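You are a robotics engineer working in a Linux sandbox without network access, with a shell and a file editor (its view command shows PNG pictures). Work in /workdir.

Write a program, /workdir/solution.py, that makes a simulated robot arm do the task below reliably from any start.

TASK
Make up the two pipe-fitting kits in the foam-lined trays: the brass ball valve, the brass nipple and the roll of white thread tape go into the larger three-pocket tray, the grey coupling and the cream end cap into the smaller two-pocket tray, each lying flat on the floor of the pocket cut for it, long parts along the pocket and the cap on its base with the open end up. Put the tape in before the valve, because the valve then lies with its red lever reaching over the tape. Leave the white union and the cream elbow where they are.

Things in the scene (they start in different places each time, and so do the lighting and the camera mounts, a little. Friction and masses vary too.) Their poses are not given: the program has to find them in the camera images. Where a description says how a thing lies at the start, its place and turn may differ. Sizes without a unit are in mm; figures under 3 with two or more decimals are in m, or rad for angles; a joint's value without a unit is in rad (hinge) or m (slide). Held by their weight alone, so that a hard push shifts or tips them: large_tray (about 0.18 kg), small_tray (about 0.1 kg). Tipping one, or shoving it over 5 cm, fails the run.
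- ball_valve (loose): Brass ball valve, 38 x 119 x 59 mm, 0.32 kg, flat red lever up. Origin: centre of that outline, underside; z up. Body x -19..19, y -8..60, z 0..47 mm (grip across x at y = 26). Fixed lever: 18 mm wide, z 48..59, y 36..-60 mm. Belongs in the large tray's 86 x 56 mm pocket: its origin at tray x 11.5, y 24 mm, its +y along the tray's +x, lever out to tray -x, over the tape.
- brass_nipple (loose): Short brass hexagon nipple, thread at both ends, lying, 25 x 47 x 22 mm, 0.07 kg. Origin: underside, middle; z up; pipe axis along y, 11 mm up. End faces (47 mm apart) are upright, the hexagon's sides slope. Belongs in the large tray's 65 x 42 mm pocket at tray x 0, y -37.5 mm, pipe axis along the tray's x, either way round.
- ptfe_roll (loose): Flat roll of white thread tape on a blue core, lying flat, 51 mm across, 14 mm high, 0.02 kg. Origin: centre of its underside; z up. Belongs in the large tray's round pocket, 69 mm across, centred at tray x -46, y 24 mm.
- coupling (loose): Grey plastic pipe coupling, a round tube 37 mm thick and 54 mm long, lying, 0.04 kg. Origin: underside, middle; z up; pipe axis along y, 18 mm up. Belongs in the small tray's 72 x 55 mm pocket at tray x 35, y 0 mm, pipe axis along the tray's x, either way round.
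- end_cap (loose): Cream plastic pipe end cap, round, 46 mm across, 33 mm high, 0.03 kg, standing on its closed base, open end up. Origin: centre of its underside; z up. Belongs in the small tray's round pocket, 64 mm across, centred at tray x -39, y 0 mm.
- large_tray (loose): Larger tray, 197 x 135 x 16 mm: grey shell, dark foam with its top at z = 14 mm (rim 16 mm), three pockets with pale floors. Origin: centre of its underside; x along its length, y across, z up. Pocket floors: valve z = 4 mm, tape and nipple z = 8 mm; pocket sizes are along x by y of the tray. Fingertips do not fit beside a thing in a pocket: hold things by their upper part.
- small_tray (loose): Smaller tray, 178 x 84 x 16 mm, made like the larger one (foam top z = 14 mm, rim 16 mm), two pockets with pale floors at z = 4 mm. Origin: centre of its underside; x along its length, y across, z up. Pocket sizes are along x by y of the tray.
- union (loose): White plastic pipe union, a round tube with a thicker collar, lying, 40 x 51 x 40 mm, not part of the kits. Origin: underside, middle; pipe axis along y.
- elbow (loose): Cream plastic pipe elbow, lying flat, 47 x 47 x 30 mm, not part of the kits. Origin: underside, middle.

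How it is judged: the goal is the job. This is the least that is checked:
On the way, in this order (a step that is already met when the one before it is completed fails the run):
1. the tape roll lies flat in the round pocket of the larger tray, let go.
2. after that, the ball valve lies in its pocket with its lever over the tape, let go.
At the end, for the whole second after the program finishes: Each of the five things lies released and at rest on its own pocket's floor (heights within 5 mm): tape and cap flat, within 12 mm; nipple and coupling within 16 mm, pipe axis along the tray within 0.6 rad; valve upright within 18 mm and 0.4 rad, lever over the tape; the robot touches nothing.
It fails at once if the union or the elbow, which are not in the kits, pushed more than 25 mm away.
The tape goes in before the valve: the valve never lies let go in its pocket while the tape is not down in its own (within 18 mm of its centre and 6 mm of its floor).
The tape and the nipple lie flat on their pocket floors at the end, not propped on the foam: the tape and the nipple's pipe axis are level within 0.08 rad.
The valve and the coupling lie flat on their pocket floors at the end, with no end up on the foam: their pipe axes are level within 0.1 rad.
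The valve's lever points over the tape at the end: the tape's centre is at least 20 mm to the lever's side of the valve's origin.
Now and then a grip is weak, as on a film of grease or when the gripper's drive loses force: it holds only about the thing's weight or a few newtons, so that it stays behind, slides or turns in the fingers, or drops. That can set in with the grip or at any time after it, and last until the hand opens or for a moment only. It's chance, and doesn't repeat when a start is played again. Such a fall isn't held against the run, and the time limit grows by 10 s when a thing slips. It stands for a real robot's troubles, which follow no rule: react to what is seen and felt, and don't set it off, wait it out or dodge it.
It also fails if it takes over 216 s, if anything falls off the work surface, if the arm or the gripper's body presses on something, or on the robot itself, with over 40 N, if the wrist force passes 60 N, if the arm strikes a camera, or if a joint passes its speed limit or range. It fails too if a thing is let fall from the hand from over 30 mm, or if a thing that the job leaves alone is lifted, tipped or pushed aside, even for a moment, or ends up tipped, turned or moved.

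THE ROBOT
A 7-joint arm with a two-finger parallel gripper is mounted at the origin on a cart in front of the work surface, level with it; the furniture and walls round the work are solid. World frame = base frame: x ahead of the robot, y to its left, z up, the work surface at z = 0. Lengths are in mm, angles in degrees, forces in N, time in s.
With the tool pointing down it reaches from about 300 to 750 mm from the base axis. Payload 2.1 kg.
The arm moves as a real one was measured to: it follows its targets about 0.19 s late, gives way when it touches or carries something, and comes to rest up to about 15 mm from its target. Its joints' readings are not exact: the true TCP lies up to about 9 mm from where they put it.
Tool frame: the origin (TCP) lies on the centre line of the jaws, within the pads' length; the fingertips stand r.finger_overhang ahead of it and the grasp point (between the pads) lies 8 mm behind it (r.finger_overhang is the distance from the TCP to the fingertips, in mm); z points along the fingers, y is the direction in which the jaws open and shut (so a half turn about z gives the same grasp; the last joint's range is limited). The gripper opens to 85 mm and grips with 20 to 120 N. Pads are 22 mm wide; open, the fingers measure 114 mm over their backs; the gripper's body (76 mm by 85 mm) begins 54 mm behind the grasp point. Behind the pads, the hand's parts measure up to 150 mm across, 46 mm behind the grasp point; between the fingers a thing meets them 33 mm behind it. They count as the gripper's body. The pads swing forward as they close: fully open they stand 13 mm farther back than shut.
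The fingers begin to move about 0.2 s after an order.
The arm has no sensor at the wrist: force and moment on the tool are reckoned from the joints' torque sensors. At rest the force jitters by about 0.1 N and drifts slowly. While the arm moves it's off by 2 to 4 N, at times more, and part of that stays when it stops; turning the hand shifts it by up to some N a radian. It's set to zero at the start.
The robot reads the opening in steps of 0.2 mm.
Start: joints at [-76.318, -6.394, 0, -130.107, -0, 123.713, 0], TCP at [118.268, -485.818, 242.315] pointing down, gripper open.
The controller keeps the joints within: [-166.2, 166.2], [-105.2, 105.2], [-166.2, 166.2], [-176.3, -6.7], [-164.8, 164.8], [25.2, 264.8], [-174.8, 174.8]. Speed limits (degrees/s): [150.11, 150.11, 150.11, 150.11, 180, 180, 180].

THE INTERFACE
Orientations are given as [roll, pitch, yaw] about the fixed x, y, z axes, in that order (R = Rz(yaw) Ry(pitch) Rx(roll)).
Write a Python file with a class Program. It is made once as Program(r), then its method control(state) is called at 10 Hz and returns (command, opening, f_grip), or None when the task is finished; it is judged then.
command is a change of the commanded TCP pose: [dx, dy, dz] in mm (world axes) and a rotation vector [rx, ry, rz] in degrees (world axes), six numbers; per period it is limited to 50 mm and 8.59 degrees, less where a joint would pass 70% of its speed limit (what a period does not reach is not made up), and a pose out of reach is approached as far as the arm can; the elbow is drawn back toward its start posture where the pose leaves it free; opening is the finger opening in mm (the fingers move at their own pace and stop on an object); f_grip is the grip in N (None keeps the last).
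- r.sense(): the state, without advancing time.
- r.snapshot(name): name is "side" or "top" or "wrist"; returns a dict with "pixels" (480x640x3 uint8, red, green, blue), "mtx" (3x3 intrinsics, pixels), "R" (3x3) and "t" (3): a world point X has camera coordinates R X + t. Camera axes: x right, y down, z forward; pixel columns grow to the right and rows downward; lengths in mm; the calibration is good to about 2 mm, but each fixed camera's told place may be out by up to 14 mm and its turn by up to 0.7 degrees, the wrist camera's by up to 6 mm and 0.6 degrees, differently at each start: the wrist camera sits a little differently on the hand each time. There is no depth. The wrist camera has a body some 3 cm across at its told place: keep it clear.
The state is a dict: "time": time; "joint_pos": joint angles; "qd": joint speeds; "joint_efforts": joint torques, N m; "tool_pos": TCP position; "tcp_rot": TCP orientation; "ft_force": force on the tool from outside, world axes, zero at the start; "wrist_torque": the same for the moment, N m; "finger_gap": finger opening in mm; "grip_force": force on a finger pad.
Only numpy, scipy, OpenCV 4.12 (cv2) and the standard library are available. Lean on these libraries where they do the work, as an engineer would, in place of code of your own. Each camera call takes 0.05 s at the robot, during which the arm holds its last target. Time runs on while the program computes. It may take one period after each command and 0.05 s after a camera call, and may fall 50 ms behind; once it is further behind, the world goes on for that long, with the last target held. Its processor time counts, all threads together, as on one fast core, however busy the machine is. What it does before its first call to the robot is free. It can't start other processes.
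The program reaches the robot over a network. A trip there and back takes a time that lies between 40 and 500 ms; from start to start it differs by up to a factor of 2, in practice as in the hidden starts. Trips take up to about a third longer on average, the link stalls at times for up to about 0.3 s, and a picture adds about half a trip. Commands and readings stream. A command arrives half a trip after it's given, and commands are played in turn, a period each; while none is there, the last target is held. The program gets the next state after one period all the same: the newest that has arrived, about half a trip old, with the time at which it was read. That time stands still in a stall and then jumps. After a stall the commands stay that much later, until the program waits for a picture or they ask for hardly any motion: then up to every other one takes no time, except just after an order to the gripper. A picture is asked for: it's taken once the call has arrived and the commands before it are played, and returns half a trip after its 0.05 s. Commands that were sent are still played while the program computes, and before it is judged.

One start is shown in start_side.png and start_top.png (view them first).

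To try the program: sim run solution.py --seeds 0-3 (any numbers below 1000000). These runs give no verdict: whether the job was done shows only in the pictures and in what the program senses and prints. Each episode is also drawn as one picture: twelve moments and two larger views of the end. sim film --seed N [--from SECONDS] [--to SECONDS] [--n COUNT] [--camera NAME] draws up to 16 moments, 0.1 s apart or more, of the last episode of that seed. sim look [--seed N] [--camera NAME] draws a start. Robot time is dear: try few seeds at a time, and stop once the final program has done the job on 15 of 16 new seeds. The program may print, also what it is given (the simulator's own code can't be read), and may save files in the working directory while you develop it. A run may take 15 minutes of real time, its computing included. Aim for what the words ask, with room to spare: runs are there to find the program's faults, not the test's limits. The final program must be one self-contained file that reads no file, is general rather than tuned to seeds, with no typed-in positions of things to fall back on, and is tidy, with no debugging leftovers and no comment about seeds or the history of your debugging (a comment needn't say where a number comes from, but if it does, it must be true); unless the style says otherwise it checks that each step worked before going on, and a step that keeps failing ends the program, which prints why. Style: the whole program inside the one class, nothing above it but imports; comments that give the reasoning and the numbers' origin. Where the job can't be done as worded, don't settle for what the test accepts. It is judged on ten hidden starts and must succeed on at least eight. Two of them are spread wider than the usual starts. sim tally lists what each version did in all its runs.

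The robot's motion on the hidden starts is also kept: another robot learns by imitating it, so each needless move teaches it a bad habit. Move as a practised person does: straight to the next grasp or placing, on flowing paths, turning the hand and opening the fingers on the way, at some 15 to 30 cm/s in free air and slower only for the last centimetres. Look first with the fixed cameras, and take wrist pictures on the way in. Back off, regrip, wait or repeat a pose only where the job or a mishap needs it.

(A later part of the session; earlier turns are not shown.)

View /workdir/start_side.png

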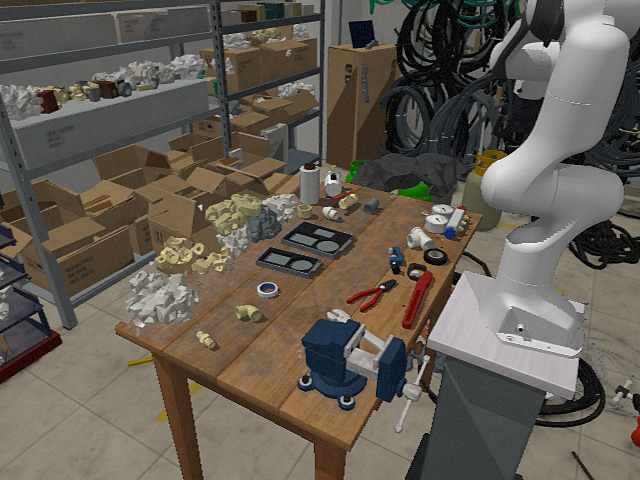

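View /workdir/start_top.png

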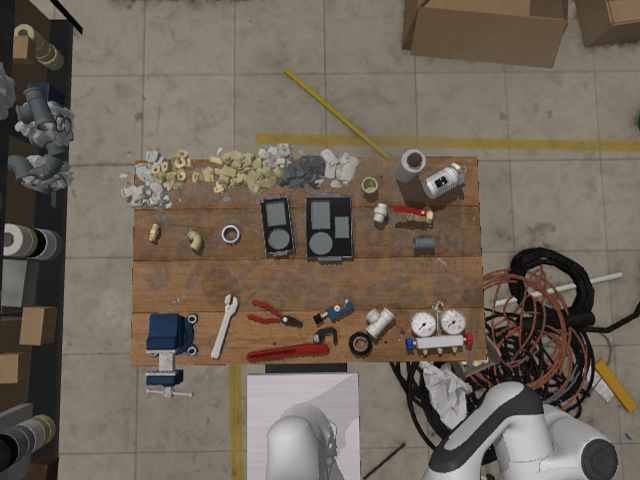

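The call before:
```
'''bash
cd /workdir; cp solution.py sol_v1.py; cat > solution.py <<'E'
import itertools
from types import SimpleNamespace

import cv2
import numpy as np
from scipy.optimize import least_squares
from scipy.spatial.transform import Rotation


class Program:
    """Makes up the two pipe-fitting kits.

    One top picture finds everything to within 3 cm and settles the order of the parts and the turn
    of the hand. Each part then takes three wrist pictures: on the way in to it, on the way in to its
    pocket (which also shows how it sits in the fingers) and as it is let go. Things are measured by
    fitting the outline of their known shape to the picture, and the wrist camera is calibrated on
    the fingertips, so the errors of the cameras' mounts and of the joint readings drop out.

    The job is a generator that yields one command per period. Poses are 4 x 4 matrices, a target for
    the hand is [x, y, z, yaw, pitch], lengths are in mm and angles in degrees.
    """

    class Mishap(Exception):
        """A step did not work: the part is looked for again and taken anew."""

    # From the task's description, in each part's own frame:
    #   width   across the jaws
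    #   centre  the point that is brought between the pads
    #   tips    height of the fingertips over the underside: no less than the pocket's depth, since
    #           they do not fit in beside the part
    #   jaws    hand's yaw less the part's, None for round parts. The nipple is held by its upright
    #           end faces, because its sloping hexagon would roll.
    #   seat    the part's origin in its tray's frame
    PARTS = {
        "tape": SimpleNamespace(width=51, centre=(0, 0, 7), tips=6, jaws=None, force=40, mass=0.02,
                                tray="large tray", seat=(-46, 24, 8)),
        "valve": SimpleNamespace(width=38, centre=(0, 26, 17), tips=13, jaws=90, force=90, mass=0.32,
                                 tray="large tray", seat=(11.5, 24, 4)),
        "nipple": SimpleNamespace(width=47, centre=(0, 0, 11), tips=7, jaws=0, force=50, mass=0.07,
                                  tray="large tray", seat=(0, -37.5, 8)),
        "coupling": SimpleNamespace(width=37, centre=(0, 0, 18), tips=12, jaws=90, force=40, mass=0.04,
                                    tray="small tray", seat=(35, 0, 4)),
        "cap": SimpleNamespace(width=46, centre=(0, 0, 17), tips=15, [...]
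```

            rolls = range(-18, 19, 9) if valve else [0]
            swings = [0] if name == "nipple" else range(-48, 49, 8)
            turned = [self.turned(self.in_hand, part.centre, [roll, swing, 0]) for roll in rolls for swing in swings]
            other = self.scan(hand, model, turned, self.box(np.arange(-18, 19, 1.5), [0], np.arange(-3, 13, 3)))
            other, rival = self.fit(hand, model, other, spread, soft=True)
            if rival > quality + 0.05:
                T, quality = other, rival
        if quality > 0.35:
            self.in_hand = T
        self.blank(view.clear, hand.P @ self.in_hand, model, 6)
        return quality

    def check_seat(self, view, name):
        """See the part lie in its pocket: where the hand left it, or where it has settled since."""
        left = view.tool @ self.in_hand
        settled = self.pose(*left[:2, 3], self.seat(name)[2, 3], self.heading(left))
        for start in (left, settled):
            self.at[name], quality = self.fit(view, self.models[name], start, [4, 4, 2, 2, 2, 3], soft=True)
            if quality > 0.35 and self.seated(name):
                return quality
        raise self.Mishap("it is not seen lying in its pocket")

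    # ---------------------------------------------------------------- mishaps

    def recover(self):
        """Come to a stop, and if something is still in the fingers put it down on the bench."""
        name, self.held = self.held, None
        for _ in range(4):
            yield from self.step(self.ref + 0.6 * self.pace * [1, 1, 0, 1, 0])
        if name is None:
            return
        self.fallen.add(name)
        for _ in range(8):  # time for empty fingers to shut, even with the link stalled
            if self.state["finger_gap"] < 3:
                return
            yield from self.hold(1)
        self.last_seen = spot = self.free_spot(name)
        yield from self.travel(np.r_[spot, 125, self.within_wrist(spot, self.ref[3]), 0], 125)
        yield from self.descend(np.r_[spot, 70, self.ref[3:]])
        # How far it hangs down is unknown, so feel for the bench: at 2 cm/s the link's delay lets the
        # arm press with some 20 N at most.
        free = self.state["ft_force"][2]
        lowest = self.ground(spot) + self.PARTS[name].tips + self.overhang(self.held_width)
        while self.ref[2] > lowest and self.state["ft_force"][2] < free + 7:
            yield from self.step(self.ref - [0, 0, 2, 0, 0])
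        self.opening = self.held_width + 14.0
        yield from self.hold(5)

    def free_spot(self, name):
        """A bare place on the bench within easy reach, roomy and not far from the hand."""
        outlines = self.footprints(other for other in self.told if other != name)
        around = self.drum(80, [0], sides=12)
        return max((spot for spot in self.box(np.arange(420, 581, 40), np.arange(-360, 361, 40), [0])),
                   key=lambda spot: min(self.room([spot], outlines), 120) - 300 * self.clutter(spot + around)
                   - 0.08 * np.linalg.norm(spot[:2] - self.ref[:2]))[:2]

    def find_again(self, name):
        """Look for a part that is not where it should be. True if it was found."""
        best = yield from self.look_for(name, self.last_seen, self.within_wrist(self.last_seen, self.ref[3]))
        if best[0] < 0.45:
            spots = []
            if name in self.fallen:
                # It has rolled out of the wrist camera's sight: draw back and ask the top camera.
                yield from self.travel(np.r_[330, 0, 220, self.within_wrist([330, 0], self.ref[3]), 0], 220)
                guesses = self.guesses(self.make_view(self.r.snapshot("top")), name, (545, 0), (230, 490))
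                spots = [self.centre(name, T)[:2] for T, _ in sorted(guesses, key=lambda guess: -guess[1])[:2]]
                spots = [spot + self.top_offset(spot) for spot in spots]
            # Failing that it is hidden from above, in the heaps at the far edge of the arm's reach.
            bearings = np.radians([-15, 0, 15, 30])[::-1 if self.ref[1] > 90 else 1]
            for spot in spots + list(690 * np.c_[np.cos(bearings), np.sin(bearings)]):
                match = yield from self.look_for(name, spot, np.degrees(np.arctan2(spot[1], spot[0])))
                best = max(best, match, key=lambda match: match[0])
                if best[0] >= 0.45:
                    break
        if best[0] < 0.3:
            return False
        self.at[name] = best[1]
        self.last_seen = self.centre(name, best[1])
        return True

    def look_for(self, name, spot, yaw):
        """From higher up, search 12 cm round a spot. Gives the best (score, pose)."""
        spot = spot[:2] * min(1, 730 / np.linalg.norm(spot[:2]))
        yield from self.travel(np.r_[spot, 155, yaw, 0], max(155, self.ref[2]), 85.0)
        return self.hunt(self.wrist_view(), name, spot)

    def hunt(self, view, name, spot):
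        model, tray = self.models[name], self.PARTS[name].tray
        if self.room([spot], self.footprints([tray])) < -15:
            try:
                self.locate(view, tray)  # the part may have dropped straight into its pocket
            except self.Mishap:
                pass
        fallen = name in self.fallen
        near = self.box(np.arange(-6, 7, 2), np.arange(-6, 7, 2), [-5, 0, 5] if fallen else [0])
        starts = [self.scan(view, model, [self.turned(T, self.PARTS[name].centre, [0, 0, turn]) for turn in (-4, 0, 4)], near)
                  for T, _ in self.guesses(view, name, spot, (120, 120), self.eye(view.P))]
        if name != "valve":
            # Against a heap or a pocket of its own colour only its edges give a part away.
            span = np.arange(-110, 111, 2.5)
            starts.append(self.scan(view, model, [self.pose(*spot, self.ground(spot), yaw)
                                                  for yaw in np.arange(0, model.period or 1, 12)], self.box(span, span, [0])))
        best = (0, None)
        for T in starts:
            soft = self.on_tray(T[:2, 3]) and name in ("tape", "coupling")
            T, score = self.fit(view, model, T, [6, 6, 6 * fallen, 5 * fallen, 5 * fallen, 6], soft=soft)
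            if name == "cap":
                # Its outline is much the same either way up; the shaded inside shows the open end.
                outer, inner = (SimpleNamespace(layers=[layer]) for layer in model.layers)
                score = 0.85 * self.support(view, outer, T) + (0.35 * self.support(view, inner, T) if T[2, 2] > 0.7 else 0.03)
            lowest = self.apply(T, self.corners(model))[:, 2].min() - self.ground(spot)
            if score > best[0] and -7 < lowest < 25 and self.room([self.centre(name, T)], self.others(name)) > 0:
                best = (score, T)
        return best

    def others(self, name):
        """Outlines of the other loose things whose places are certain."""
        return self.footprints((self.sure | set(self.at)) - {name, *self.TRAYS})

    def guesses(self, view, name, spot, half, eye=None):
        """Rough (pose, score) of a part, for each way in which it can lie after a fall."""
        part, model = self.PARTS[name], self.models[name]
        stances = [[0, 0, 0]]
        if name in self.fallen:
            # The valve comes to rest on a flat of its hexagons or on its lever.
            stances += {"valve": [[0, roll, 0] for roll in (-100, -55, 65, 110)], "cap": [[90, 0, 0], [180, 0, 0]]}.get(name, [])
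        found = []
        for stance in stances:
            S = self.turned(np.eye(4), part.centre, stance)
            S[:3, 3] -= np.r_[self.centre(name, S)[:2], self.apply(S, self.corners(model))[:, 2].min()]
            layers = [SimpleNamespace(colour=layer.colour, hollow=False, pieces=[self.apply(S, p) for p in layer.pieces])
                      for layer in model.layers]
            lying = SimpleNamespace(layers=layers, level=22 if any(stance) else model.level)
            period = 360 if stance[0] == 90 else model.period
            floor = self.ground(spot) + 6 * (name in self.fallen)  # between the bench and the foam
            found += [(T @ S, peak) for T, peak in self.search(view, lying, spot, half, np.arange(0, period or 1, 12),
                                                               2.5, 3, self.others(name), floor, eye)]
        return found

    def tipped(self, name):
        """Whether a part lies too far over to right itself. Only the valve and the cap are tall enough."""
        T = self.at[name]
        over = {"valve": np.arctan2(abs(T[2, 0]), T[2, 2]), "cap": np.arccos(np.clip(T[2, 2], -1, 1))}.get(name, 0)
        return np.degrees(over) > 28

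    def stand_up(self, name):
        """Turn a tipped part upright and leave it on a free spot.

        The jaws close along the axis of that turn. The hand leans half the turn one way to take the
        part and the other half the other way to set it down, 48 degrees at most to keep its body off
        the bench. If it has no room to lean, the part is only moved to where there is.
        """
        T = self.at[name]
        up, middle = T[:3, 2], self.centre(name, T)
        if name == "valve":
            width, yaws = 67, self.heading(T) + np.arange(-360, 361, 180)  # by its end faces
        elif up[2] < -0.9:
            width, yaws = 46, np.arange(-180, 181, 30.0)
        else:
            width, yaws = 46, np.degrees(np.arctan2(up[1], up[0])) + np.arange(-360, 361, 180)
        options = []
        for yaw in yaws[np.abs(self.within_wrist(middle, yaws, 5) - yaws) < 0.01]:
            ahead = self.pose(yaw=yaw)[:3, 0]
            lean = np.clip(np.degrees(np.arctan2(up @ ahead, up[2])) / 2, -48, 48)
            # A positive lean keeps the camera on the high side.
            cost = abs(yaw - self.ref[3]) / 90 + 3 * (lean < 0) + self.crowding(name, [yaw], self.told)[0] / 10
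            options.append((not self.can_lean(name, np.r_[middle, yaw, lean]), cost, yaw, lean))
        cramped, _, yaw, lean = min(options)
        pitch = 0 if cramped else lean

        yield from self.travel(np.r_[middle[:2], 120, yaw, 0], max(120, self.ref[2]), min(85.0, width + self.SPARE))
        middle = self.centre(name, self.locate(self.wrist_view(), name))
        goal = np.r_[middle - self.hand([0, 0, 0, yaw, pitch])[:3, 2] * (self.overhang(width) - 9), yaw, pitch]
        below = self.ground(middle) + (self.FOAM + 3 if self.on_tray(middle) else 4)
        goal[2] = max(goal[2], below + self.tip_depth(width, pitch))
        yield from self.grasp(name, goal, width)

        spot = self.free_spot(name)
        yaws = sorted(self.within_wrist(spot, yaw + np.arange(-180, 181, 30), -25), key=lambda other: abs(other - yaw))
        needed = lean if cramped else -lean
        yaw = next((other for other in yaws if self.can_lean(name, np.r_[spot, 20, other, needed])), None)
        if yaw is None:
            raise self.Mishap("there is no room to stand it up")
        # High enough for the valve's lever to swing clear of the other things.
        yield from self.travel(np.r_[spot, 115, yaw, -pitch], 115)
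        hang = -self.apply(self.hand([0, 0, 0, yaw, -pitch]) @ self.in_hand, self.corners(self.models[name]))[:, 2].min()
        height = self.ground(spot) + max(hang + 1, 3 + self.tip_depth(width, pitch))
        yield from self.descend(np.r_[spot, height, yaw, -pitch])
        yield from self.arrive(4)
        self.held, self.opening = None, min(85.0, width + self.SPARE)
        yield from self.hold(5)
        yield from self.travel(np.r_[spot, 90, self.ref[3:]], 90)

    def can_lean(self, name, goal):
        """Whether the bench is clear under the leaning hand and the joints reach that pose."""
        under = self.apply(self.pose(*goal[:4]), self.box(np.sign(goal[4]) * np.arange(45, 150, 25), [-45, 0, 45], [0]))
        if self.room(under, self.others(name)) < 5 or self.clutter(under) > 0.3:
            return False
        q = self.q
        for target in np.r_[np.linspace(self.ref, goal, 25), [goal] * 3]:
            q, _ = self.follow(q, self.hand(target))
        low, high = np.array([[-160, -98, -160, -170, -158, 32, -168], [160, 98, 160, -25, 158, 258, 168]])  # limits less a margin
        return bool(np.all((low < q) & (q < high))) and np.abs(self.twist(self.kinematics(q)[0], self.hand(goal))).max() < 1

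    # ---------------------------------------------------------------- motion

    def travel(self, goal, height, opening=None):
        """Rise to a height, cross and sink to the goal as one blended move, turning the hand on the way."""
        up = np.eye(5)[2]
        across = (goal - self.ref) * (1 - up)
        rise = max(0, height - self.ref[2])
        lift = int(4 + rise / 22)
        start = round(0.55 * lift) if self.ref[2] < 60 else 0  # clear the neighbours first
        periods = int(5.5 + max(np.linalg.norm(across[:2]) / 28, np.abs(across[3:]).max() / 7.3))  # 28 cm/s, 73 deg/s
        if np.abs(across).max() < 1:
            start, periods = 0, lift
        for command in self.play((0, self.cruise(lift, 4), rise * up), (start, self.cruise(periods, 6), across),
                                 (start, self.cruise(periods, 12), (goal[2] - self.ref[2] - rise) * up)):
            yield command
            if opening is not None and self.ref[2] > 60:
                self.opening = float(opening)

    def descend(self, goal):
        """Go down to the goal: corrections sideways come first, and the last centimetres are slow."""
        up = np.eye(5)[2]
        across = (goal - self.ref) * (1 - up)
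        periods = int(4 + max(np.linalg.norm(across[:2]) / 10, np.abs(across[3:]).max() / 4))
        count = int(6.5 + abs(self.ref[2] - goal[2]) / 18)
        u = (np.arange(count) + 0.5) / count
        yield from self.play((0, self.cruise(periods, 3), across),
                             (periods - 4, u ** 1.3 * (1 - u) ** 1.7, (goal - self.ref) * up))

    def arrive(self, above):
        """True once the readings show the hand at its target, or sinking and less than `above` over it.

        If it comes to rest a little off, that is corrected once. Far off, or high with a part in
        hand, it stands on something.
        """
        goal = self.ref[:3].copy()
        for corrected in (False, True):
            for waited in range(20):
                before = self.state
                yield from self.hold(1)
                error = self.state["tool_pos"] - goal
                lapse = self.state["time"] - before["time"]
                still = np.linalg.norm(self.state["tool_pos"] - before["tool_pos"]) < 4 * lapse
                if np.hypot(*error[:2]) < 4.5 and -3.5 < error[2] < (3 if still else above):
                    return True
                if still and waited >= 8:  # by now the last command has been there and back
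                    break
            if corrected or np.abs(error).max() > 10 or (self.held and error[2] > 4.5):
                return False
            yield from self.play((0, self.cruise(4, 2), np.r_[-error, 0, 0]))

    @staticmethod
    def cruise(periods, ramp):
        """Relative speed per period: eased in and out over `ramp` periods, steady in between."""
        u = np.arange(periods) + 0.5
        return np.sin(np.pi / 2 * np.minimum(1, np.minimum(u, periods - u) / min(ramp, periods / 2))) ** 1.5

    def play(self, *strokes):
        """Run overlapping strokes, each given as (first period, relative speeds, change of target)."""
        steps = np.zeros((max(start + len(speeds) for start, speeds, _ in strokes), 5))
        for start, speeds, change in strokes:
            steps[start:start + len(speeds)] += np.outer(speeds / speeds.sum(), change)
        for target in self.ref + np.cumsum(steps, axis=0):
            yield from self.step(target)

    def hold(self, periods):
        for _ in range(periods):
            yield from self.step(self.ref)

    def step(self, target):
        """One period towards the target, led by as much as the arm would otherwise fall short.

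        Feedback over the link is too late for the 9 mm that a pocket leaves, so the springs are
        stretched in advance by the torque that friction, damping and the load will take.
        """
        self.pace, self.ref = target - self.ref, target
        aim = self.hand(target)
        q, J = self.follow(self.q, aim)
        move = q - self.q
        gain, self.joint_step, self.q = move - self.joint_step, move, q
        # Friction opposes each joint's last direction; a reversal is spread over three periods.
        self.lean = np.clip(self.lean + np.clip(20 * move, -0.7, 0.7), -1, 1)
        S = J * np.repeat([np.degrees(0.001), 1], 3)[:, None]  # the Jacobian in SI units
        spring, damper = (np.diag(joints) + S.T * tool @ S for joints, tool in (self.SPRING, self.DAMPER))
        torque = 0.95 * self.FRICTION * self.lean - self.BIAS + damper @ np.radians(move) / 0.1
        if self.held and target[2] > 40:
            torque += S[2] * 9.81 * self.PARTS[self.held].mass
        # All joints keep the same 0.12 s of lag, so the path stays true; the last term offsets inertia.
        lead = np.degrees(np.linalg.solve(spring, torque)) - 1.2 * move + 0.9 * gain
        command = self.twist(self.sent, self.shifted(aim, J @ lead))
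        # Stay inside the limits per period: the robot would drop the excess, here it is sent next time.
        command /= max(1, np.linalg.norm(command[:3]) / 45, np.linalg.norm(command[3:]) / 8.4)
        self.sent = self.shifted(self.sent, command)
        yield command, self.opening, self.force
        if self.held:
            if self.state["finger_gap"] < self.held_width - 10:
                raise self.Mishap("it slipped in the fingers")
            self.last_seen = np.array(self.state["tool_pos"])

    def follow(self, q, aim):
        """The controller's next joint target and its Jacobian. It draws joints 3 and 5 in by 6.3 % a period."""
        for pull in (0.063, 0):
            T, J = self.kinematics(q)
            elbow = -pull * q * [0, 0, 1, 0, 1, 0, 0]
            q = q + elbow + np.linalg.pinv(J) @ (self.twist(T, aim) - J @ elbow)
        return q, J

    def kinematics(self, q):
        """The TCP's pose and its Jacobian per degree."""
        T, frames = np.eye(4), []
        for (a, d, alpha), angle in zip(self.LINKS, q):
            c, s = np.cos(np.radians(alpha)), np.sin(np.radians(alpha))
            T = T @ self.frame([[1, 0, 0], [0, c, -s], [0, s, c]], [a, 0, 0]) @ self.pose(z=d, yaw=angle)
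            frames.append(T)
        T = T @ self.pose(z=self.TOOL)
        axes, origins = np.array(frames)[:, :3, 2], np.array(frames)[:, :3, 3]
        return T, np.vstack([np.radians(np.cross(axes, T[:3, 3] - origins)).T, axes.T])

    def tool(self):
        return self.frame(Rotation.from_euler("xyz", self.state["tcp_rot"], degrees=True).as_matrix(),
                          self.state["tool_pos"])

    def hand(self, target):
        return self.frame(Rotation.from_euler("xyz", [180, target[4], target[3]], degrees=True).as_matrix(), target[:3])

    def overhang(self, gap):
        """Fingertips ahead of the TCP. The pads swing on 57 mm links, which takes them 13 mm back when open."""
        return self.r.finger_overhang - 57.15 * (0.995 - np.sqrt(1 - ((gap / 2 - 5.8) / 57.15) ** 2))

    def tip_depth(self, gap, pitch):
        """How far the pads (22 mm wide, corners rounded by 6 mm) reach below the TCP."""
        return (self.overhang(gap) - 6) * np.cos(np.radians(pitch)) + 5 * abs(np.sin(np.radians(pitch))) + 6

    # ---------------------------------------------------------------- shapes

    def build_models(self):
        """Each thing as coloured layers of convex pieces, later layers hiding earlier ones.

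        Overall sizes are the task's; collars, handles, the lever's step and the valve's lean were
        measured in wrist pictures. `level` is the height at which a thing is mainly seen, `period`
        the turn after which it looks the same (0 if round).
        """
        box, drum, pipe = self.box, self.drum, self.pipe

        def model(level, period, *layers):
            return SimpleNamespace(level=level, period=period, layers=layers)

        def solid(colour, *pieces):
            return SimpleNamespace(colour=colour, pieces=pieces, hollow=False)

        def pocket(mouth, floor):
            """A pocket's floor shows only where it is seen through the mouth."""
            return SimpleNamespace(colour="pale", pieces=(mouth, mouth * [1, 1, 0] + [0, 0, floor]), hollow=True)

        def oblong(x, y, length, width):
            return box([x - length / 2, x + length / 2], [y - width / 2, y + width / 2], [self.FOAM])

        def shell(length, width):
            return solid("neutral", box([9 - length / 2, length / 2 - 9], [-width / 2, width / 2], [0, 16]),
                         box([-length / 2, length / 2], [-width / 4, width / 4], [11, 14]))

        def lever(*stations):
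            return np.vstack([box([-8.25, 8.25], [y], [z, z + 3.7]) for y, z in stations])

        def leaning(*pieces):
            return [self.apply(self.turned(np.eye(4), [0, 0, 17.2], [0, -6.2, 0]), piece) for piece in pieces]

        leg = pipe(15, (-6, 15), (-23.5, 15)) + [8.5, 0, 0]
        bend = self.apply(self.pose(4, 4, 0, -45), pipe(15, (0, 14)))
        mirror = [1, 0, 2]
        return {
            "large tray": model(12, 360, shell(197, 135), pocket(drum(34.5, [self.FOAM], -46, 24), 8),
                                pocket(oblong(37.5, 24, 86, 56), 4), pocket(oblong(0, -37.5, 65, 42), 8)),
            "small tray": model(12, 360, shell(178, 84), pocket(drum(32, [self.FOAM], -39, 0), 4),
                                pocket(oblong(35, 0, 72, 55), 4)),
            "valve": model(50, 360,
                           solid("yellow", *leaning(pipe(17.2, (-7.5, 18.9), (3.7, 18.9), sides=6),
                                                    pipe(17.2, (48.5, 18.9), (59.7, 18.9), sides=6),
                                                    pipe(17.2, (3, 14), (49, 14)),
                                                    pipe(17.2, (9, 14), (17, 17.3), (26, 18.5), (35, 17.3), (43, 14)))),
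                           solid("red", *leaning(lever((36, 48.3), (10.7, 48.3)), lever((10.7, 48.3), (-6, 54.7)),
                                                 lever((-6, 54.7), (-59.5, 54.7))))),
            "tape": model(12, 0, solid("white", drum(25.55, [0.5, 13.5])), solid("blue", drum(20.35, [13.5]))),
            "nipple": model(11, 180, solid("yellow", pipe(11, (-23.45, 9), (23.45, 9)),
                                           pipe(11, (-5.6, 12.5), (5.6, 12.5), sides=6))),
            "coupling": model(18, 180, solid("grey", pipe(18.4, (-26.9, 17), (26.9, 17)),
                                             pipe(18.4, (-26.9, 18.4), (-19.3, 18.4)),
                                             pipe(18.4, (19.3, 18.4), (26.9, 18.4)))),
            "cap": model(25, 0, solid("cream", drum(23.15, [29, 33]), drum(21.15, [0, 33])),
                         solid("shade", drum(18.7, [33]))),
            "union": model(20, 180, solid("white", pipe(20, (-25.5, 16), (25.5, 16)), pipe(20, (-8, 20), (8, 20)))),
            "elbow": model(15, 360, solid("cream", leg, leg[:, mirror],
                                          np.vstack([leg[:24], bend]), np.vstack([leg[:24, mirror], bend]))),
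        }

    def finger_model(self, gap):
        """The pads in the tool's frame, and colourless boxes that cover the links behind them."""
        tip = self.overhang(gap)
        pads, links = [], []
        for side in (-1, 1):
            faces = side * (gap / 2 + np.array([0, 6.7]))
            rounded = [self.pipe(tip - 6, *[(y, 6) for y in faces]) + [x, 0, 0] for x in (-5, 5)]
            pads.append(np.vstack(rounded + [self.box([-11, 11], faces, [tip - 37])]))
            links.append(self.box([-14, 14], side * (gap / 2 + np.array([8, 15])), [tip - 9, tip - 37]))
            links.append(self.box([-20, 20], side * (gap / 2 + np.array([-1, 45])), [tip - 34, tip - 60]))
        return SimpleNamespace(layers=[SimpleNamespace(colour="finger", pieces=pads, hollow=False),
                                       SimpleNamespace(colour=None, pieces=links, hollow=False)])

    @staticmethod
    def corners(model):
        return np.vstack([piece for layer in model.layers for piece in layer.pieces])

    @staticmethod
    def box(xs, ys, zs):
        """All points of a grid; with two values each, the corners of a box."""
        return np.stack(np.meshgrid(xs, ys, zs, indexing="ij"), axis=-1).reshape(-1, 3).astype(float)

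    @staticmethod
    def drum(radius, zs, x=0.0, y=0.0, sides=40):
        """Corners of an upright cylinder."""
        turn = np.linspace(0, 2 * np.pi, sides, endpoint=False)
        return np.vstack([np.c_[x + radius * np.cos(turn), y + radius * np.sin(turn), np.full(sides, z)] for z in zs])

    def pipe(self, height, *rings, sides=24):
        """Corners of a body of revolution along y, given as (y, radius) rings."""
        return np.vstack([self.drum(radius, [y], y=height, sides=sides)[:, [0, 2, 1]] for y, radius in rings])

    # ---------------------------------------------------------------- pictures

    def make_view(self, shot):
        image = shot["pixels"].astype(np.float32)
        return SimpleNamespace(image=image, colour=self.colours(image), clear=np.ones(image.shape[:2], np.float32),
                               P=shot["mtx"] @ np.c_[shot["R"], shot["t"]])

    def colours(self, image):
        """How much each pixel looks like each material, from 0 to 1.

        Ratios of the channels hardly change in shadow, and taken relative to the bench they hardly
        change with the camera. Measured so as (a, b): wood (1, 1), brass (0.45, 1), cream (0.3, 1),
        white (0.1, 0.1), the grey coupling (-0.2, 0).
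        """
        ramp = self.ramp
        red, green, blue = cv2.split(cv2.log(image + 8))
        a, b = red - green, green - blue
        light = cv2.transform(image, np.full((1, 3), 1 / 3))
        few_a, few_b = a[::4, ::4], b[::4, ::4]
        wood = (few_a > 0.15) & (few_a < 0.45) & (few_b > 0.15)
        wood_a, wood_b = (np.median(few_a[wood]), np.median(few_b[wood])) if wood.sum() > 200 else (0.25, 0.33)
        a, b = a / np.float32(wood_a), b / np.float32(wood_b)
        tinted, hue = ramp(b, 0.2, 0.45), a / np.maximum(b, 0.3)
        if np.mean(wood & (image[::4, ::4, 0] > 245)) > 0.01:
            # Overexposed wood clips its red and turns yellow, but is less green than glaring brass.
            hue = np.maximum(hue, ramp(image[..., 0], 245, 253) * ramp(image[..., 1], 250, 240))
        neutral = ramp(a, 0.65, 0.3) * (1 - tinted)
        return dict(wood=tinted * ramp(hue, 0.55, 0.78) * ramp(a, 2.5, 1.8),
                    yellow=tinted * ramp(hue, 0.78, 0.55),
                    cream=tinted * ramp(hue, 0.6, 0.38),
                    red=ramp(a, 1.8, 3.0),
                    blue=ramp(a + b, -0.5, -1.3) * ramp(light, 15, 30),
                    grey=ramp(a, 0.25, -0.05) * ramp(a + b, -1.3, -0.8) * ramp(light, 25, 45),
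                    neutral=neutral,
                    white=neutral * ramp(light, 60, 110),
                    # Rises fast out of the foam's dark, so a pocket's edge outweighs a shadow's.
                    pale=np.clip(1.5 - 90 / (light + 35), 0, 1.1) * (1 - tinted),
                    finger=np.maximum(ramp(light, 60, 35), 0.6 * neutral * ramp(light, 170, 140)),
                    # Not a material: only its steps count, a fall of a quarter in brightness in full.
                    shade=-4 * green)

    def search(self, view, model, centre, half, yaws, cell, count, taken, floor=0.0, eye=None):
        """Match a thing's coloured areas anywhere in a window of the bench. Gives the best (pose, score)s.

        The picture is redrawn as a map with `cell` mm per pixel. A match has the right colour inside
        the outline and lacks it in a 6 mm band around. Without `eye` the thing is drawn from straight above.
        """
        layers = [layer for layer in model.layers if layer.colour != "shade"]
        pad = int((1.25 * np.abs(self.corners(model)[:, :2]).max() + 14) / cell)
        cells = (np.asarray(half) / cell).astype(int) + pad
        corner = np.asarray(centre[:2]) - cells * cell
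        warp = view.P @ [[cell, 0, corner[0]], [0, cell, corner[1]], [0, 0, floor + model.level], [0, 0, 1.0]]
        maps = {colour: cv2.warpPerspective((view.colour[colour] - 0.4) * view.clear, warp, tuple((2 * cells + 1).tolist()),
                                            flags=cv2.INTER_LINEAR | cv2.WARP_INVERSE_MAP)
                for colour in {layer.colour for layer in layers}}
        eye = np.array([0, 0, 1e5]) if eye is None else eye - [centre[0], centre[1], floor]
        band = cv2.getStructuringElement(cv2.MORPH_ELLIPSE, (2 * round(6 / cell) + 1,) * 2)
        scores = []
        for yaw in yaws:
            masks = {colour: np.zeros((2 * pad + 1,) * 2, np.uint8) for colour in maps}
            for layer in layers:
                for piece in layer.pieces[:1] if layer.hollow else layer.pieces:
                    rays = self.apply(self.pose(yaw=yaw), piece) - eye
                    flat = eye[:2] + rays[:, :2] * (model.level - eye[2]) / rays[:, 2:]
                    polygon = cv2.convexHull(np.int32((flat / cell + pad) * 16))
                    for colour, mask in masks.items():
                        if colour == layer.colour or not layer.hollow:
                            cv2.fillConvexPoly(mask, polygon, int(colour == layer.colour), shift=4)
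            score = 0
            for colour, mask in masks.items():
                around = cv2.dilate(mask, band) - mask
                if colour == "blue":  # the tape's core is a ring
                    mask = mask - cv2.erode(mask, band)
                kernel = np.float32(mask / mask.sum() - around / around.sum())
                score = score + cv2.matchTemplate(maps[colour], kernel, cv2.TM_CCORR)
            scores.append(score / len(masks))
        scores = np.array(scores)
        best = scores.max(axis=0)
        for outline in taken:
            cv2.fillConvexPoly(best, np.int32((outline - corner) / cell - pad), -1)
        matches = []
        for _ in range(count):
            _, peak, _, (i, j) = cv2.minMaxLoc(best)
            matches.append((self.pose(*(corner + (np.array([i, j]) + pad) * cell), floor, yaws[scores[:, j, i].argmax()]), peak))
            cv2.circle(best, (i, j), int(20 / cell), -1, -1)
        return matches

    def scan(self, view, model, poses, shifts):
        """Of all the poses under all the shifts, the one whose unhidden outline lies best on edges."""
        best_score, best = -np.inf, None
        for T in poses:
            score, seen, count = 0, 0, 0
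            for colour, points, normals in self.outline(view.P @ T, model, 8.0):
                h = np.float32(self.apply(view.P @ T, points)) + np.float32(shifts @ view.P[:, :3].T)[:, None]
                uv, probe = h[..., :2] / h[..., 2:], np.float32(3 * normals)
                clear = self.sample(view.clear, uv)
                drop = self.sample(view.colour[colour], uv - probe) - self.sample(view.colour[colour], uv + probe)
                score = score + (np.clip(drop, -1, 1) * clear).sum(axis=1)
                seen, count = seen + clear.sum(axis=1), count + len(points)
            score = score / (seen + 0.25 * count)
            if score.max() > best_score:
                best_score, best = score.max(), self.pose(*shifts[score.argmax()]) @ T
        return best

    def fit(self, view, model, T, spread, reaches=(12, 6, 2), spacing=4.0, soft=False):
        """Move a model from pose T until its outline lies on the picture's edges. Gives (pose, support).

        `spread` is the expected error along and about x, y, z (0 holds it), `reaches` how many pixels
        away edges are sought in each round, `spacing` the pixels between points of the outline.
        """
        spread = np.asarray(spread, float)
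        free = spread > 0

        def moved(x):
            change = np.zeros(6)
            change[free] = x * spread[free]
            return self.shifted(T, change)

        def misfit(x, points, normals, targets, weights):
            off = np.sum((self.project(view.P @ moved(x), points) - targets) * normals, axis=1)
            return np.r_[off * weights, 0.3 * x]

        x = np.zeros(free.sum())
        for reach in reaches:
            found, _ = self.edges(view, model, moved(x), reach, spacing, soft)
            found = found[found[:, 7] > 0.2]
            if len(found) < 8:
                break
            x = least_squares(misfit, x, loss="cauchy", f_scale=reach / 4, xtol=1e-2, ftol=1e-3, max_nfev=8,
                              args=(found[:, :3], found[:, 3:5], found[:, 5:7], found[:, 7])).x
        return moved(x), self.support(view, model, moved(x), spacing, soft)

    def support(self, view, model, T, spacing=4.0, soft=False):
        """Mean contrast along the unhidden outline, up to 1; it counts for less if under 30 % is in view."""
        found, total = self.edges(view, model, T, 0, spacing, soft)
        return found[:, 7].sum() / max(len(found), 0.3 * total, 1)

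    def edges(self, view, model, T, reach, spacing, soft):
        """For each unhidden point of the outline, the best edge within `reach` pixels along its normal.

        Gives rows of (point in 3D, normal, edge in the picture, contrast) and the count of all points.
        With `soft`, a step in brightness counts too, for a part against a floor of its own colour.
        """
        P = view.P @ T
        steps = np.arange(-reach - 3, reach + 4)
        found = [np.zeros((0, 9))]
        for colour, points, normals in self.outline(P, model, spacing):
            uv = self.project(P, points)
            line = uv[:, None] + steps[:, None] * normals[:, None]
            seen = self.sample(view.clear, line)[:, reach:reach + 7].min(axis=1) > 0.99
            value, pixels = self.sample(view.colour[colour], line), self.sample(view.image, line)
            inside = (value[:, 1:-5] + value[:, 2:-4]) / 2
            drop = np.clip(inside - (value[:, 4:-2] + value[:, 5:-1]) / 2, -1, 1)
            if soft and colour != "shade":
                light = np.log(pixels.sum(axis=2) + 30)
                drop = np.maximum(drop, 0.6 * inside * self.ramp(np.abs(light[:, 2:-4] - light[:, 4:-2]), 0.02, 0.15))
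            best = np.argmax(drop - 0.01 * np.abs(steps[3:-3]), axis=1)
            # Colour picks the edge; the raw pixels, which blend linearly, place it within a pixel.
            rows, near = np.arange(len(uv)), best[:, None] + np.arange(1, 5)
            weight = np.sum(np.diff(pixels, axis=1) ** 2, axis=2)[rows[:, None], near] + 1e-6
            shift = np.average(steps[near] + 0.5, axis=1, weights=weight)
            found.append(np.c_[points, normals, uv + shift[:, None] * normals, drop[rows, best], seen])
        found = np.vstack(found)
        return found[found[:, 8] > 0, :8], len(found)

    def outline(self, P, model, spacing):
        """A model's visible outline: for each layer its colour, points in 3D and outward normals in the picture."""
        def hull(corners):
            uv = self.project(P, corners)
            order = cv2.convexHull(np.float32(uv), returnPoints=False).ravel()
            sides = np.roll(uv[order], -1, 0) - uv[order]
            lengths = np.linalg.norm(sides, axis=1) + 1e-9
            normals = sides[:, ::-1] * [1, -1] / lengths[:, None]
            ends = np.cumsum(lengths)
            along = np.arange(spacing / 2, ends[-1], spacing)
            side = np.searchsorted(ends, along)
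            share = ((ends[side] - along) / lengths[side])[:, None]
            points = share * corners[order][side] + (1 - share) * np.roll(corners[order], -1, 0)[side]
            return SimpleNamespace(points=points, outward=normals[side], normals=normals,
                                   offsets=np.sum(normals * uv[order], axis=1))

        # The cap's inside shows only from well above its mouth.
        layers = [layer for layer in model.layers if layer.colour != "shade" or self.eye(P)[2] > 70]
        hulls = [[hull(piece) for piece in layer.pieces] for layer in layers]
        result = []
        for i, layer in enumerate(layers):
            above = [h for later, hs in zip(layers[i + 1:], hulls[i + 1:]) if not later.hollow for h in hs]
            points, normals = [], []
            for own in hulls[i]:
                uv = self.project(P, own.points)
                keep = np.ones(len(uv), bool)
                for other in hulls[i] + ([] if layer.hollow else above):
                    if other is not own:
                        outside = (uv @ other.normals.T - other.offsets).max(axis=1) > 0.05
                        keep &= outside != layer.hollow
                points.append(own.points[keep])
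                normals.append(own.outward[keep])
            if layer.colour and sum(map(len, points)):
                result.append((layer.colour, np.vstack(points), np.vstack(normals)))
        return result

    def blank(self, mask, P, model, margin):
        """Set a mask to zero where a model appears, and for `margin` pixels around."""
        for layer in model.layers:
            for piece in layer.pieces:
                outline = cv2.convexHull(np.int32(self.project(P, piece).round()))
                cv2.fillConvexPoly(mask, outline, 0)
                cv2.polylines(mask, [outline], True, 0, 2 * margin)

    @staticmethod
    def project(P, points):
        h = points @ P[:, :3].T + P[:, 3]
        return h[:, :2] / h[:, 2:]

    @staticmethod
    def eye(P):
        return -np.linalg.solve(P[:, :3], P[:, 3])

    @staticmethod
    def sample(image, uv):
        return cv2.remap(image, np.float32(uv), None, cv2.INTER_LINEAR)

    # ---------------------------------------------------------------- geometry

    @staticmethod
    def pose(x=0.0, y=0.0, z=0.0, yaw=0.0):
        c, s = np.cos(np.radians(yaw)), np.sin(np.radians(yaw))
        return np.array([[c, -s, 0, x], [s, c, 0, y], [0, 0, 1, z], [0, 0, 0, 1.0]])

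    @staticmethod
    def frame(rotation, position):
        T = np.eye(4)
        T[:3, :3], T[:3, 3] = rotation, position
        return T

    @staticmethod
    def apply(T, points):
        return np.asarray(points, float) @ T[:3, :3].T + T[:3, 3]

    @staticmethod
    def twist(start, end):
        """The shift and the rotation vector that take one pose to another."""
        return np.r_[(end - start)[:3, 3], Rotation.from_matrix(end[:3, :3] @ start[:3, :3].T).as_rotvec(degrees=True)]

    def shifted(self, T, twist):
        return self.frame(cv2.Rodrigues(np.radians(twist[3:]))[0] @ T[:3, :3], T[:3, 3] + twist[:3])

    def turned(self, T, pivot, rotation):
        """Pose T turned by a rotation vector about one of its own points."""
        result = self.shifted(T, np.r_[0.0, 0.0, 0.0, rotation])
        result[:3, 3] += self.apply(T, pivot) - self.apply(result, pivot)
        return result

    @staticmethod
    def heading(T):
        return np.degrees(np.arctan2(T[1, 0], T[0, 0]))

    @staticmethod
    def wrap(angle, period):
        return (angle + period / 2) % period - period / 2

    @staticmethod
    def ramp(value, zero, one):
        return np.clip((value - zero) / (one - zero), 0, 1)
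E
cat > dev.py <<'E'
import sys,os,pickle,time,traceback
import numpy as np,cv2
ns={};exec(open('/workdir/solution.py').read(),ns);Base=ns['Program']
np.set_printoptions(precision=1,suppress=True,linewidth=200)
class Rob:
    def __init__(s,r,p): s.r=r;s.p=p;s.finger_overhang=r.finger_overhang
    def sense(s): return s.r.sense()
    def snapshot(s,n):
        im=s.r.snapshot(n);s.p.shots.append((n,im,s.r.sense(),len(s.p.log)));return im
class Program(Base):
    def __init__(s,r):
        s.log=[];s.shots=[];s.notes=[];s.q_=0;Base.__init__(s,Rob(r,s))
    def note(s,w,n,P,T,q,T0):
        print('%.1f'%s.state['time'],'#%d'%(len(s.shots)-1),w,n,T[:3,3],'d',s.twist(T0,T),'q %.2f'%q)
        s.notes.append((w,n,len(s.shots)-1,P,T,q,T0))
    def fit(s,*a,**k):
        s.last=Base.fit(s,*a,**k);return s.last
    def plan(s):
        p=Base.plan(s);print([(n,round(a),round(b)) for n,a,b in p],'unsure',set(s.told)-s.sure);return p
    def locate(s,v,n):
        T0=s.where(n)
        try: return Base.locate(s,v,n)
        finally: s.note('find',n,v.P,*s.last,T0)
    def check_hold(s,v,n):
        T0=s.in_hand;q=Base.check_hold(s,v,n);s.note('hold',n,v.P@v.tool,s.in_hand,q,T0)
    def check_seat(s,v,n):
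        try: Base.check_seat(s,v,n)
        finally: s.note('seat',n,v.P,*s.last,s.seat(n))
    def hunt(s,v,n,spot):
        b=Base.hunt(s,v,n,spot)
        if b[1] is not None: s.note('hunt',n,v.P,b[1],b[0],s.pose(*spot))
        else: print('hunt nothing')
        return b
    def arrive(s,a):
        t=s.state['time'];g=s.ref.copy();ok=yield from Base.arrive(s,a)
        if not ok or s.state['time']-t>.85: print('   arrive',ok,'%.1f s'%(s.state['time']-t),s.state['tool_pos']-g[:3],g)
        return ok
    def control(s,st):
        try: c=Base.control(s,st)
        except BaseException: traceback.print_exc(file=sys.stdout);c=None
        if c is None:
            f='d/run%d.pkl'%(time.time()*10%1e7);print(f)
            pickle.dump(dict(log=s.log,shots=s.shots,notes=s.notes,mounts=s.mounts,told=s.told,sure=s.sure,offsets=s.offsets,heights=s.heights),open(f,'wb'))
        else: s.log.append((st,s.sent.copy(),s.ref.copy(),s.q.copy(),s.lean.copy(),c[1],s.held))
        return c
E
cat > t_top.py <<'E'
import pickle,cv2,numpy as np,time,sys
from types import SimpleNamespace as NS
cv2.setNumThreads(1)
from solution import Program
T=pickle.load(open('tops.pkl','rb'));st=pickle.load(open('d/probe1.pkl','rb'))[1][2]
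for s in range(60):
    p=Program(NS(finger_overhang=11,snapshot=lambda n:T[s] if n=='top' else st[1],sense=lambda:st[3]))
    t=time.process_time();p.look_around();t1=time.process_time();pl=p.plan();t2=time.process_time()
    cr=[(n,round(p.crowding(n,[a],[o for o in p.told if o not in [x[0] for x in pl[:i]]])[0])) for i,(n,a,b) in enumerate(pl)]
    print(s,'%.2f %.2f'%(t1-t,t2-t1),' '.join('%s %d>%d'%(n[:3],a,b) for n,a,b in pl),set(p.models)-p.sure or '',[c for c in cr if c[1]] or '')
E
OMP_NUM_THREADS=1 python3 t_top.py
```

```text
0 0.91 0.07 nip -97>-104 cou -48>6 cap 0>0 tap 0>0 val 8>-14  
1 0.75 0.06 cou -120>-3 cap 30>30 nip 77>102 tap 105>105 val 166>12  
2 0.90 0.07 nip -116>-102 cou -99>-13 tap -15>-15 val -13>167 cap 135>135  
3 0.90 0.06 cap -60>-45 cou -75>-10 nip 19>-88 tap -90>-90 val -93>1  
4 0.85 0.07 nip -113>-102 cou -17>-9 cap 15>15 tap 15>15 val 74>167 {'tape'} 
5 0.76 0.06 cap -90>-48 cou -47>-13 tap 30>30 nip 30>83 val 70>-6  
6 0.76 0.06 cap -45>-40 tap -60>-60 cou -68>-5 nip -42>-94 val -171>-4  
7 0.90 0.06 nip -43>-98 cou -92>8 tap 45>45 cap 45>43 val 65>-8  
8 0.81 0.06 cou 38>-4 tap -15>-15 cap -30>-30 val -88>7 nip -30>-82  
9 0.78 0.06 cap -120>-133 nip -88>-82 tap -45>-45 cou 17>11 val -31>7  [('coupling', 3)]
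10 0.75 0.06 cap -45>-25 tap -15>-15 cou 15>9 nip 37>79 val 101>169  
11 0.76 0.06 cap -30>-30 cou -9>-11 tap 15>15 nip 60>76 val 41>166  
12 0.76 0.06 cap -45>-45 nip -34>-99 tap -105>-105 cou -99>-11 val 40>-9  
13 0.76 0.06 cap 15>15 cou 75>-14 nip 9>-97 tap -90>-90 val -97>-7  
14 0.78 0.06 cap -90>-139 tap -120>-120 val -175>22 cou -14>5 nip -20>-80  [('valve', 8)]
15 0.73 0.05 cou -47>-5 tap 45>45 nip 70>76 val 102>166 cap 150>150  
16 0.67 0.05 nip 35>84 cou 69>9 cap -15>-15 tap -15>-15 val -46>-5  [('valve', 2)]
17 0.67 0.05 cou -110>2 nip -11>85 tap 135>135 val 159>-4 cap 45>37 {'union'} 
18 0.66 0.05 cap -30>-30 tap -30>-30 val -39>-12 cou -2>1 nip -13>-102  
19 0.66 0.05 cou -37>0 cap 45>35 tap 45>45 val 23>-13 nip 48>76  
20 0.67 0.06 cap -90>-132 nip -99>-90 tap -45>-45 cou -17>12 val -61>-180  
21 1.06 0.06 nip 43>77 cou 68>-11 tap 0>0 cap 30>23 val 106>-12  
22 0.92 0.06 nip -127>-86 tap -75>-75 val 29>3 cou 17>9 cap 15>15 {'elbow'} 
23 0.74 0.06 cap -30>-30 cou 22>-8 tap 45>45 val 115>-11 nip -52>-101  
24 0.75 0.06 nip 4>89 tap 75>75 cap 75>22 cou 34>167 val 176>0  
25 0.74 0.06 nip -13>85 tap 75>75 cou 32>7 val -24>-4 cap 15>15  
26 0.75 0.06 cap -75>-45 tap -45>-45 nip -5>95 cou 76>-10 val -109>5  
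27 0.73 0.06 nip 23>84 tap 75>75 cap 60>25 cou 67>-9 val 71>-5  
28 0.74 0.06 cou 43>12 cap 0>0 nip -31>-104 tap -90>-90 val -70>-14  
29 0.75 0.06 nip -60>-97 cap -30>-30 tap -15>-15 cou -1>-3 val -90>-7  
30 0.72 0.06 cap -120>-156 nip -118>-87 tap -45>-45 cou 47>-11 val 18>2  
31 0.73 0.06 cou -15>-9 cap 0>0 nip 60>88 tap 75>75 val 70>-1 {'elbow'} 
32 0.75 0.06 nip -171>-95 tap -150>-150 val -165>-5 cou -30>4 cap 0>0  
33 0.75 0.06 cap 15>15 cou 37>0 tap -60>-60 val -65>-7 nip 29>82  
34 0.75 0.06 nip 0>93 tap 120>120 val 161>3 cou 61>10 cap 15>15  
35 0.74 0.07 nip -95>-77 tap -75>-75 cap -75>-23 cou 53>11 val -14>-167 {'cap'} 
36 0.75 0.07 cou 32>10 tap 15>15 cap 15>15 nip 23>86 val 70>-3 {'elbow'} 
37 0.89 0.06 cap -45>-45 tap -75>-75 val -132>16 cou 12>-12 nip 98>95 {'elbow'} 
38 0.99 0.06 cou -81>0 tap -15>-15 nip -50>-86 val -57>3 cap 0>0  
39 0.81 0.06 cou 8>-8 tap -15>-15 cap -30>-30 nip -61>-96 val -89>-6  
40 0.82 0.06 cou -56>-5 tap -15>-15 cap -15>-15 nip -25>76 val 121>-13  
41 0.78 0.06 cou -80>2 nip -57>-81 tap -120>-120 cap -120>-142 val -138>8  
42 0.78 0.06 nip -79>-84 cap -60>-27 cou 30>7 tap 15>15 val 14>5  
43 0.78 0.06 cou -82>-7 tap 15>15 cap 15>15 val -2>9 nip 30>99 {'union'} 
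44 0.77 0.06 cap -75>-40 tap -15>-15 cou -72>-5 nip 3>102 val 133>1  
45 0.77 0.06 cou -146>-177 cap -165>-165 tap -105>-105 val -128>8 nip -66>-81  
46 0.79 0.06 cou -9>7 tap 30>30 nip 102>92 val 83>2 cap 0>0  
47 0.78 0.06 cou -55>9 tap -15>-15 cap -15>-15 val -13>-11 nip 33>78  
48 0.78 0.06 cap -45>-34 tap -30>-30 cou 29>0 val -46>5 nip 47>95 {'union'} 
49 0.77 0.06 cou 31>13 cap 30>30 tap 30>30 val 59>2 nip -70>-87  
50 0.79 0.06 cap -15>-15 tap -45>-45 cou -89>1 nip 46>103 val 104>13 {'nipple', 'cap'} 
51 0.81 0.06 cou -75>6 nip -6>81 cap 120>151 tap 135>135 val 133>-8  
52 0.78 0.06 nip 0>75 tap 90>90 val 138>-14 cou 37>-14 cap -15>-15  
53 0.78 0.07 cap -15>-15 cou 2>4 nip -72>-78 tap -30>-30 val -12>11  
54 0.79 0.06 nip -100>-88 cou -82>-11 tap 0>0 cap 15>15 val 62>1 {'valve'} 
55 0.77 0.06 cou 10>12 nip 18>81 tap 105>105 cap 105>157 val 156>-8  
56 0.78 0.07 cou -74>-4 cap -30>-30 tap -60>-60 val -66>6 nip -45>-83  
57 0.79 0.06 cou 45>5 tap -15>-15 nip 13>84 val 17>174 cap 150>150  
58 0.78 0.06 nip -71>-98 tap -75>-75 cap -15>-15 cou 34>-10 val 111>-8  [('valve', 13)]
59 0.78 0.06 cou -89>13 nip 78>85 tap 105>105 cap 105>158 val 196>-4
```

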